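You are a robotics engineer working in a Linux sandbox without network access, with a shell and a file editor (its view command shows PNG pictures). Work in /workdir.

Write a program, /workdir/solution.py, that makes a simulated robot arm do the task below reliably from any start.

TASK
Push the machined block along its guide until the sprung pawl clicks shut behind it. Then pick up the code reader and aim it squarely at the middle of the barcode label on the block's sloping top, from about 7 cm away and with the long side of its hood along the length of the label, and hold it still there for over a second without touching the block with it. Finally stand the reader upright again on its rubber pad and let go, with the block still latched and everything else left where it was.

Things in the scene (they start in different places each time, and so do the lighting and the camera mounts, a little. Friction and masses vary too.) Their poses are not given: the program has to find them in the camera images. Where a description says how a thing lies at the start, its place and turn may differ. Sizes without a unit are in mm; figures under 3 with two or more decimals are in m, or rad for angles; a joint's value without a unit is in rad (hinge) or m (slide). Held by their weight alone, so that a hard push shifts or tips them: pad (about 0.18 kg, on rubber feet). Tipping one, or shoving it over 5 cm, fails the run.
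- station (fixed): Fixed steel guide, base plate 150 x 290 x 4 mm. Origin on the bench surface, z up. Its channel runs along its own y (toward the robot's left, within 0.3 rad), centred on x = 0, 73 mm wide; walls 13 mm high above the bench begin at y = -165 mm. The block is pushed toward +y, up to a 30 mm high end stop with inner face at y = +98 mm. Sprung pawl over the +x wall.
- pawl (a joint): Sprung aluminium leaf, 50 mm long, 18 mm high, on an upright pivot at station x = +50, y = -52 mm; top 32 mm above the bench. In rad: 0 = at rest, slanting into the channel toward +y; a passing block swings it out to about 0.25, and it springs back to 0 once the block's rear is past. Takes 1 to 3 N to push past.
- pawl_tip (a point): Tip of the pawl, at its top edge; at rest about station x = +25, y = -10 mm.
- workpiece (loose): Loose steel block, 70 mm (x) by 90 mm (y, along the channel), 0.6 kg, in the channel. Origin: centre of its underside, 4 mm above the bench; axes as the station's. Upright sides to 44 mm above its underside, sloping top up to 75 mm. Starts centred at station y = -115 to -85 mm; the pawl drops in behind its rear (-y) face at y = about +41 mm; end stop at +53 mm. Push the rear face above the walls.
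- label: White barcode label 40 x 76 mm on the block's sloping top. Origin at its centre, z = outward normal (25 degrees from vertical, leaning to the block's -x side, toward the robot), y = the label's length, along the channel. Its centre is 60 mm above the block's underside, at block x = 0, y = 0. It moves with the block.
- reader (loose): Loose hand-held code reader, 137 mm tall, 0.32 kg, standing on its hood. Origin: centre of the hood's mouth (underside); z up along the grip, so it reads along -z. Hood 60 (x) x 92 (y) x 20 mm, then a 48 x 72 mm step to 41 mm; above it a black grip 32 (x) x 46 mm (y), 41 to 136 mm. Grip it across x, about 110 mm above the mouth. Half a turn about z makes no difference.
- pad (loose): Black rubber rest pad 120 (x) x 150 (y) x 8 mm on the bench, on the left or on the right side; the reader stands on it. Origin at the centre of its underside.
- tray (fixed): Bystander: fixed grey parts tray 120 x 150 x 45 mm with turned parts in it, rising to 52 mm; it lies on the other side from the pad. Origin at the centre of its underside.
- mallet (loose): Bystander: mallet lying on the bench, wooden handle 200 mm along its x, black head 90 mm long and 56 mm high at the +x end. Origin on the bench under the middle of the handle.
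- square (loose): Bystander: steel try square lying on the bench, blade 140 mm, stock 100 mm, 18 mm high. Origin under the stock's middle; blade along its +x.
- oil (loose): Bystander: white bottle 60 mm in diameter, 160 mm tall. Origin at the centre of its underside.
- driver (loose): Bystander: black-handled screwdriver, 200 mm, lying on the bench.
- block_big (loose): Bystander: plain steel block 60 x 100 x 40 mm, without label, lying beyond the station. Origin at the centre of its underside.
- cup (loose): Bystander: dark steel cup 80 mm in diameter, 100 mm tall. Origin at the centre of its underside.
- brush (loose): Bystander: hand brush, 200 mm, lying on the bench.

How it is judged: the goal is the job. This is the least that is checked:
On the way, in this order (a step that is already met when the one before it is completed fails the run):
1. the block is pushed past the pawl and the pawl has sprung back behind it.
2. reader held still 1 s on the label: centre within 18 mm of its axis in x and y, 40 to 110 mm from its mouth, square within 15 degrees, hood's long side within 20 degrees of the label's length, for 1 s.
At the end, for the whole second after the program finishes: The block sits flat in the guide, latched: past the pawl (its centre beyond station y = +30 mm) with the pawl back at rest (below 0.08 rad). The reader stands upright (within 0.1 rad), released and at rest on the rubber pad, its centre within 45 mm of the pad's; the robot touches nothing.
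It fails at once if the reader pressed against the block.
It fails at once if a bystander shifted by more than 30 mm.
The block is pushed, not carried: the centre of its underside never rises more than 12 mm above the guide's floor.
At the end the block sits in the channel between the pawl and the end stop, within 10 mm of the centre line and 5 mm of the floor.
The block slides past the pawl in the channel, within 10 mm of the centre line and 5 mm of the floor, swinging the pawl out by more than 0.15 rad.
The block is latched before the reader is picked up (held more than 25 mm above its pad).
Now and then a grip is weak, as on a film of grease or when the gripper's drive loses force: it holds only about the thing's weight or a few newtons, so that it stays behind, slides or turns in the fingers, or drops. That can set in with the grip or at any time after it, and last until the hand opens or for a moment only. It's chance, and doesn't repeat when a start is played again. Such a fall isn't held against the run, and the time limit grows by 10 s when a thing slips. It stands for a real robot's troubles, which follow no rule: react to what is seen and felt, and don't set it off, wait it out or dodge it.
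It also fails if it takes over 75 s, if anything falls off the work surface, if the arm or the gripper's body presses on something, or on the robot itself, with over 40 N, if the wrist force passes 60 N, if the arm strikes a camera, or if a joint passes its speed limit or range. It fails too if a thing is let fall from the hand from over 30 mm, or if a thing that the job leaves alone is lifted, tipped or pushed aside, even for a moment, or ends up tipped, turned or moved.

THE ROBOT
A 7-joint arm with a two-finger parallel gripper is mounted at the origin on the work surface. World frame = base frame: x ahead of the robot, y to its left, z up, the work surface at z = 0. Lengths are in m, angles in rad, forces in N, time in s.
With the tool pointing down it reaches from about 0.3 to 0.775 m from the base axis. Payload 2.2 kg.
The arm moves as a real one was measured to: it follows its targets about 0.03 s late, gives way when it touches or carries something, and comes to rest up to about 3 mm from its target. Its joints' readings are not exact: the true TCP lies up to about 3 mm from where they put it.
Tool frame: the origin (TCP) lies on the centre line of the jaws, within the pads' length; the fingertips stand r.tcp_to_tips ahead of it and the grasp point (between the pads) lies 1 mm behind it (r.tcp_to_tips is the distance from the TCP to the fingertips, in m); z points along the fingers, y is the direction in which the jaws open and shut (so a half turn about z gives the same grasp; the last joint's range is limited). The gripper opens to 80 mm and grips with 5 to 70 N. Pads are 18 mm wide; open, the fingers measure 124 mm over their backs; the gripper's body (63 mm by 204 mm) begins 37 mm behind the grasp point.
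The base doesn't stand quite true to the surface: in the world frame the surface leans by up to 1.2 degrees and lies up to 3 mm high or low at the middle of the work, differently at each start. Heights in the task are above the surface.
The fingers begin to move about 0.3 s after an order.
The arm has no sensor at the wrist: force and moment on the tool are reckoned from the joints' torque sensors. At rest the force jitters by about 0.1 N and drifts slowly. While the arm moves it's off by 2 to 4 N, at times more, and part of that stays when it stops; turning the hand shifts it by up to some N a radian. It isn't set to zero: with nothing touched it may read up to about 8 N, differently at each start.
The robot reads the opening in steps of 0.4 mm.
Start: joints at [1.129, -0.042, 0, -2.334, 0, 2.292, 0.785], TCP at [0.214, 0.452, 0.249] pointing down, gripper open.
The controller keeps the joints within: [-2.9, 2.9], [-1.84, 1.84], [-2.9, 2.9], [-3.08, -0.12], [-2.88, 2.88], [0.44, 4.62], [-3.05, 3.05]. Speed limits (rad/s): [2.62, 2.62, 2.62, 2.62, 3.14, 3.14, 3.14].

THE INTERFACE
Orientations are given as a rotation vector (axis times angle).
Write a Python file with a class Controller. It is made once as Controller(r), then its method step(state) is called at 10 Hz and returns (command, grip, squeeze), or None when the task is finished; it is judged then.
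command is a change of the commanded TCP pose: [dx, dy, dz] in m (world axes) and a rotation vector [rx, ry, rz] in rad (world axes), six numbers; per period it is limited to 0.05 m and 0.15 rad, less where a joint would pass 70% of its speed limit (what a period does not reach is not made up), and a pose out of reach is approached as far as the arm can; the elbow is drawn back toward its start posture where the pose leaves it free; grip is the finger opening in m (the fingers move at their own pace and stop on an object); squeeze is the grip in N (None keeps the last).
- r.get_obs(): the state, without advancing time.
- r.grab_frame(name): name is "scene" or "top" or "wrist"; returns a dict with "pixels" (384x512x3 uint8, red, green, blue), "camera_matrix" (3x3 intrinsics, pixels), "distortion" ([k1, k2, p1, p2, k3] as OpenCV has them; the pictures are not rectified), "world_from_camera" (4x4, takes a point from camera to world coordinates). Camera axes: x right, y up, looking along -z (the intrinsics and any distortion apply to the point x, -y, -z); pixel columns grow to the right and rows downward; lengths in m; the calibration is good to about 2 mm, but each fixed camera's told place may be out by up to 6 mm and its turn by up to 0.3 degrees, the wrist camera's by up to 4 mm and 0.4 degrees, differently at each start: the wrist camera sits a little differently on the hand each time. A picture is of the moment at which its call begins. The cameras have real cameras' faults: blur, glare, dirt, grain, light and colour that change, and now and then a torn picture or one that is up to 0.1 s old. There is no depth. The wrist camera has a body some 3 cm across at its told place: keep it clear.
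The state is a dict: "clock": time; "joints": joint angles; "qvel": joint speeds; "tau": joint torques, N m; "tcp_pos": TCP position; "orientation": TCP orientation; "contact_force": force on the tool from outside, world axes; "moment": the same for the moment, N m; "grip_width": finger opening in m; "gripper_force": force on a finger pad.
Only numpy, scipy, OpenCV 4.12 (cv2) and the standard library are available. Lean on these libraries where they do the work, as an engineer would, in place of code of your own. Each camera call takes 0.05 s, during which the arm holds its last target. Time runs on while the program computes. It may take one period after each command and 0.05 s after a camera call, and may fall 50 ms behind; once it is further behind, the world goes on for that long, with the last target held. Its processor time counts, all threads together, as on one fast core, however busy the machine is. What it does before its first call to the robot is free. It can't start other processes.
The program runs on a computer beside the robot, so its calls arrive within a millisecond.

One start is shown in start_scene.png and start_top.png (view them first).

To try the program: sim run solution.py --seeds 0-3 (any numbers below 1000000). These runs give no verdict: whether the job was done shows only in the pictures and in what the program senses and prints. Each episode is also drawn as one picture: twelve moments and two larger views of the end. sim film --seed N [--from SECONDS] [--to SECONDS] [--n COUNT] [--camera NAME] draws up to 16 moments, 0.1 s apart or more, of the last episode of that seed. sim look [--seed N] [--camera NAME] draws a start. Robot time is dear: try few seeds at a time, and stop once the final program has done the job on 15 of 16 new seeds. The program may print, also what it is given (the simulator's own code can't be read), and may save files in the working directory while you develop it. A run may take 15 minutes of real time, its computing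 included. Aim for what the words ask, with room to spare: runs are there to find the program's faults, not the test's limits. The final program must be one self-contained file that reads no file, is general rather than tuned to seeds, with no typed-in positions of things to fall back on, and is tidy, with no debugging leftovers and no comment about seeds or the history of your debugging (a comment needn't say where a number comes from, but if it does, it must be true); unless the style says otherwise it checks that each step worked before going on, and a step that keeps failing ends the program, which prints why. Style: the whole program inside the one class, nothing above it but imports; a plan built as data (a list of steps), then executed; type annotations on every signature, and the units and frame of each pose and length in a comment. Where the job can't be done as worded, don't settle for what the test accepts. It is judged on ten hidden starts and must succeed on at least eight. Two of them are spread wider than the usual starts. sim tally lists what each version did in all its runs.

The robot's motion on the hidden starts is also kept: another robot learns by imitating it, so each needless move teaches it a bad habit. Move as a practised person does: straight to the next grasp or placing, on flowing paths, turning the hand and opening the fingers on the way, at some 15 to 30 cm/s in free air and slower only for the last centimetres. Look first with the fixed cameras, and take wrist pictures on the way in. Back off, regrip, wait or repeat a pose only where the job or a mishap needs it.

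View /workdir/start_scene.png

View /workdir/start_top.png

```bash
cd /workdir; ls -la; sim --help; sim run --help; sim look --help; sim film --help; nproc; python3 -c "import cv2,scipy,sys;print(cv2.__version__,scipy.__version__,sys.version)"
```

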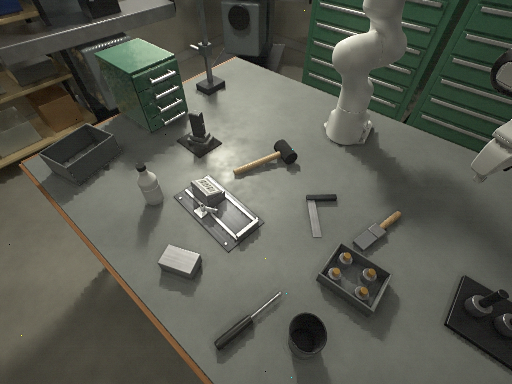

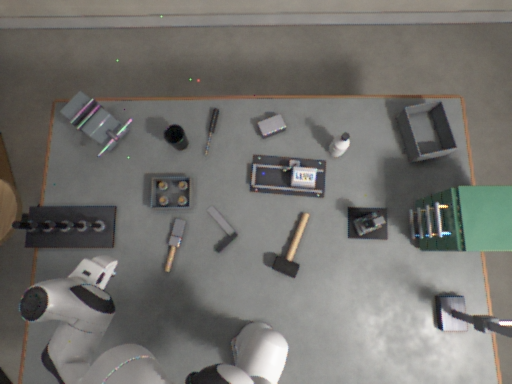

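```text
total 568
drwxr-xr-x  3 agent agent   4096 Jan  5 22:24 .
drwxr-xr-x 23 root  root    4096 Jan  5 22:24 ..
drwxr-xr-x  2 agent agent   4096 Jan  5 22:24 pics
-rw-r--r--  1 agent agent 315995 Jan  1  1970 start_scene.png
-rw-r--r--  1 agent agent 246422 Jan  1  1970 start_top.png
usage: sim [-h] {run,look,film,tally} ...

positional arguments:
  {run,look,film,tally}

options:
  -h, --help            show this help message and exit
usage: sim run [-h] [--seeds SEEDS] [--film] program

positional arguments:
  program

options:
  -h, --help     show this help message and exit
  --seeds SEEDS
  --film
usage: sim look [-h] [--seed SEED] [--camera CAMERA]

options:
  -h, --help       show this help message and exit
  --seed SEED
  --camera CAMERA
usage: sim film [-h] [--seed SEED] [--from START] [--to STOP] [--n N]
                [--camera CAMERA]

options:
  -h, --help       show this help message and exit
  --seed SEED
  --from START
  --to STOP
  --n N
  --camera CAMERA
4
4.12.0 1.16.1 3.13.15 (main, Aug  5 2026, 12:25:43) [GCC 15.3.0]
```

```bash
cd /workdir; mkdir -p data; cat > cap.py <<'E'
import numpy as np, pickle, os, time
class Controller:
    def __init__(s,r):
        s.r=r
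        print([a for a in dir(r) if not a.startswith('_')], r.tcp_to_tips)
        d={'obs':r.get_obs()}
        for n in ('top','scene','wrist'):
            d[n]=[r.grab_frame(n) for _ in range(3)]
        i=0
        name=f"data/c_{time.time():.3f}.pkl"
        pickle.dump(d,open(name,'wb')); print(name)
        print(d['obs'])
        for n in ('top','scene','wrist'):
            print(n,{k:np.round(v,3).tolist() for k,v in d[n][0].items() if k!='pixels'})
    def step(s,st): return None
E
time sim run cap.py --seeds 0-3; ls data pics; sim tally
```

```text
seed 0: ran (1.75 s)
  peaks (forces smoothed over 0.04 s; joint_speed as a share of its limit): {'wrist_N': 0.03, 'joint_speed': 0.0}
  printed:
    ['Unreachable', 'get_obs', 'grab_frame', 'tcp_to_tips'] 0.008
    data/c_1799187979.223.pkl
    {'clock': 0.0, 'joints': array([ 1.12872907e+00, -4.24318473e-02,  1.00737278e-04, -2.33645821e+00,
            3.77265109e-05,  2.29218180e+00,  7.85418802e-01]), 'qvel': array([-0.00214463, -0.00109856, -0.0017645 ,  0.00045462,  0.00128946,
            0.00378007,  0.00043948]), 'tau': array([ 3.58701933e-01, -2.80886639e+01,  3.06887294e-01,  2.16978175e+01,
            5.74062504e-01,  2.31384608e+00, -3.74385824e-04]), 'tcp_pos': array([0.21347302, 0.45114851, 0.24856624]), 'orientation': array([ 2.65355905e+00,  1.67992604e+00, -2.46746764e-03]), 'contact_force': array([ 1.30772898,  1.19695679, -1.92092211]), 'moment': array([ 0.14104782, -0.29513202, -0.08930463]), 'gripper_force': 0.0, 'grip_width': 0.08058}
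    top {'camera_matrix': [[312.56, 0.0, 259.212], [0.0, 312.12, 193.892], [0.0, 0.0, 1.0]], 'distortion': [-0.055, 0.062, -0.001, 0.001, -0.021], 'world_from_camera': [[-0.007, 0.985, -0.174, 0.332], [-1.0, -0.009, -0.008, -0.05], [-0.009, 0.174, 0.985, 1.195], [0.0, 0.0, 0.0, 1.0]]}
    scene {'camera_matrix': [[265.707, 0.0, 255.5], [0.0, 265.707, 191.5], [0.0, 0.0, 1.0]], 'distortion': [0.002, 0.0, 0.0, 0.0, 0.0], 'world_from_camera': [[-0.639, -0.611, 0.467, 0.916], [0.769, -0.521, 0.371, 0.292], [0.017, 0.596, 0.803, 0.749], [0.0, 0.0, 0.0, 1.0]]}
    wrist {'camera_matrix': [[344.651, 0.0, 255.5], [0.0, 345.141, 191.5], [0.0, 0.0, 1.0]], 'distortion': [-0.061, 0.06, 0.0, 0.0, 0.0], 'world_from_camera': [[0.904, 0.399, 0.157, 0.24], [-0.428, 0.842, 0.329, 0.527], [-0.001, -0.364, 0.931, 0.332], [0.0, 0.0, 0.0, 1.0]]}
seed 1: ran (1.75 s)
  peaks (forces smoothed over 0.04 s; joint_speed as a share of its limit): {'wrist_N': 0.03, 'joint_speed': 0.0}
  printed:
    ['Unreachable', 'get_obs', 'grab_frame', 'tcp_to_tips'] 0.008
    data/c_1799187978.998.pkl
    {'clock': 0.0, 'joints': array([ 1.12874769e+00, -4.24306766e-02,  1.00223542e-04, -2.33646125e+00,
            3.91348122e-05,  2.29218717e+00,  7.85414745e-01]), 'qvel': array([-0.00183672,  0.00023114,  0.0021289 ,  0.00197457,  0.00141409,
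            0.00153828,  0.00074309]), 'tau': array([ 1.27216123e-01, -2.72507078e+01,  8.26428829e-02,  2.27207768e+01,
            4.32153292e-01,  2.95938536e+00, -2.00851206e-02]), 'tcp_pos': array([0.21346464, 0.45115227, 0.24856482]), 'orientation': array([ 2.65354250e+00,  1.67995502e+00, -2.46681815e-03]), 'contact_force': array([-0.18546885, -2.07973913, -0.52066133]), 'moment': array([-0.08097659,  0.02241295, -0.10150158]), 'gripper_force': 0.0, 'grip_width': 0.08058}
    top {'camera_matrix': [[312.56, 0.0, 259.212], [0.0, 312.12, 193.892], [0.0, 0.0, 1.0]], 'distortion': [-0.055, 0.062, -0.001, 0.001, -0.021], 'world_from_camera': [[-0.02, 0.986, -0.166, 0.333], [-1.0, -0.02, 0.002, -0.025], [-0.002, 0.166, 0.986, 1.217], [0.0, 0.0, 0.0, 1.0]]}
    scene {'camera_matrix': [[265.707, 0.0, 255.5], [0.0, 265.707, 191.5], [0.0, 0.0, 1.0]], 'distortion': [0.002, 0.0, 0.0, 0.0, 0.0], 'world_from_camera': [[-0.598, -0.624, 0.503, 0.931], [0.801, -0.477, 0.361, 0.277], [0.014, 0.619, 0.785, 0.699], [0.0, 0.0, 0.0, 1.0]]}
    wrist {'camera_matrix': [[344.651, 0.0, 255.5], [0.0, 345.141, 191.5], [0.0, 0.0, 1.0]], 'distortion': [-0.061, 0.06, 0.0, 0.0, 0.0], 'world_from_camera': [[0.904, 0.399, 0.157, 0.24], [-0.428, 0.842, 0.329, 0.527], [-0.001, -0.364, 0.931, 0.332], [0.0, 0.0, 0.0, 1.0]]}
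seed 2: ran (1.75 s)
  peaks (forces smoothed over 0.04 s; joint_speed as a share of its limit): {'wrist_N': 0.04, 'joint_speed': 0.0}
  printed:
    ['Unreachable', 'get_obs', 'grab_frame', 'tcp_to_tips'] 0.008
    data/c_1799187978.575.pkl
    {'clock': 0.0, 'joints': array([ 1.12872252e+00, -4.24292427e-02,  9.91330300e-05, -2.33645784e+00,
            3.56703331e-05,  2.29218994e+00,  7.85415603e-01]), 'qvel': array([ 0.00133047,  0.0002969 ,  0.0011161 , -0.00257338,  0.00072854,
            0.00027221,  0.00023489]), 'tau': array([-2.74531171e-02, -2.83739158e+01, -7.27577655e-02,  2.23927717e+01,
            3.50694562e-01,  2.72657351e+00,  6.93231358e-02]), 'tcp_pos': array([0.21347759, 0.45114818, 0.24856581]), 'orientation': array([ 2.65356370e+00,  1.67992230e+00, -2.45839976e-03]), 'contact_force': array([-0.10954548, -0.02077676, -1.89828213]), 'moment': array([ 0.07709774,  0.12656427, -0.00929243]), 'gripper_force': 0.0, 'grip_width': 0.08058}
    top {'camera_matrix': [[312.56, 0.0, 259.212], [0.0, 312.12, 193.892], [0.0, 0.0, 1.0]], 'distortion': [-0.055, 0.062, -0.001, 0.001, -0.021], 'world_from_camera': [[0.012, 0.983, -0.181, 0.32], [-1.0, 0.014, 0.012, -0.027], [0.014, 0.181, 0.983, 1.219], [0.0, 0.0, 0.0, 1.0]]}
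    scene {'camera_matrix': [[265.707, 0.0, 255.5], [0.0, 265.707, 191.5], [0.0, 0.0, 1.0]], 'distortion': [0.002, 0.0, 0.0, 0.0, 0.0], 'world_from_camera': [[-0.636, -0.613, 0.468, 0.932], [0.772, -0.501, 0.392, 0.297], [-0.006, 0.61, 0.792, 0.733], [0.0, 0.0, 0.0, 1.0]]}
    wrist {'camera_matrix': [[344.651, 0.0, 255.5], [0.0, 345.141, 191.5], [0.0, 0.0, 1.0]], 'distortion': [-0.061, 0.06, 0.0, 0.0, 0.0], 'world_from_camera': [[0.904, 0.399, 0.157, 0.24], [-0.428, 0.842, 0.329, 0.527], [-0.001, -0.364, 0.931, 0.332], [0.0, 0.0, 0.0, 1.0]]}
seed 3: ran (1.75 s)
  peaks (forces smoothed over 0.04 s; joint_speed as a share of its limit): {'wrist_N': 0.02, 'joint_speed': 0.0}
  printed:
    ['Unreachable', 'get_obs', 'grab_frame', 'tcp_to_tips'] 0.008
    data/c_1799187978.912.pkl
    {'clock': 0.0, 'joints': array([ 1.12861708e+00, -4.24301646e-02,  7.82128799e-05, -2.33645757e+00,
            3.96439702e-05,  2.29218581e+00,  7.85416813e-01]), 'qvel': array([ 0.00021467,  0.00061688, -0.00042641, -0.0011975 ,  0.00023948,
           -0.0013092 , -0.00020718]), 'tau': array([  0.8308175 , -26.69103549,   0.7809735 ,  20.62206474,
             0.48840785,   2.25153552,   0.06444519]), 'tcp_pos': array([0.21353386, 0.45112079, 0.24856603]), 'orientation': array([ 2.65367455e+00,  1.67975053e+00, -2.46564349e-03]), 'contact_force': array([0.85034585, 0.61869268, 1.29453384]), 'moment': array([ 0.07825682, -0.09174241, -0.01911196]), 'gripper_force': 0.0, 'grip_width': 0.08058}
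    top {'camera_matrix': [[312.56, 0.0, 259.212], [0.0, 312.12, 193.892], [0.0, 0.0, 1.0]], 'distortion': [-0.055, 0.062, -0.001, 0.001, -0.021], 'world_from_camera': [[0.023, 0.985, -0.168, 0.314], [-1.0, 0.021, -0.016, -0.033], [-0.012, 0.168, 0.986, 1.213], [0.0, 0.0, 0.0, 1.0]]}
    scene {'camera_matrix': [[265.707, 0.0, 255.5], [0.0, 265.707, 191.5], [0.0, 0.0, 1.0]], 'distortion': [0.002, 0.0, 0.0, 0.0, 0.0], 'world_from_camera': [[-0.625, -0.633, 0.457, 0.92], [0.78, -0.497, 0.38, 0.286], [-0.014, 0.594, 0.804, 0.737], [0.0, 0.0, 0.0, 1.0]]}
    wrist {'camera_matrix': [[344.651, 0.0, 255.5], [0.0, 345.141, 191.5], [0.0, 0.0, 1.0]], 'distortion': [-0.061, 0.06, 0.0, 0.0, 0.0], 'world_from_camera': [[0.904, 0.399, 0.157, 0.241], [-0.428, 0.842, 0.329, 0.527], [-0.001, -0.364, 0.931, 0.332], [0.0, 0.0, 0.0, 1.0]]}
4 run
data:
c_1799187978.575.pkl
c_1799187978.912.pkl
c_1799187978.998.pkl
c_1799187979.223.pkl

pics:
version 1, cap.py: 4 runs, on seeds 0-3; peak wrist force 0 N, highest fall 0 mm, largest shift of a thing to be left alone 0 mm
The program as it stands hasn't run.

real	0m10.796s
user	0m0.040s
sys	0m0.010s
```

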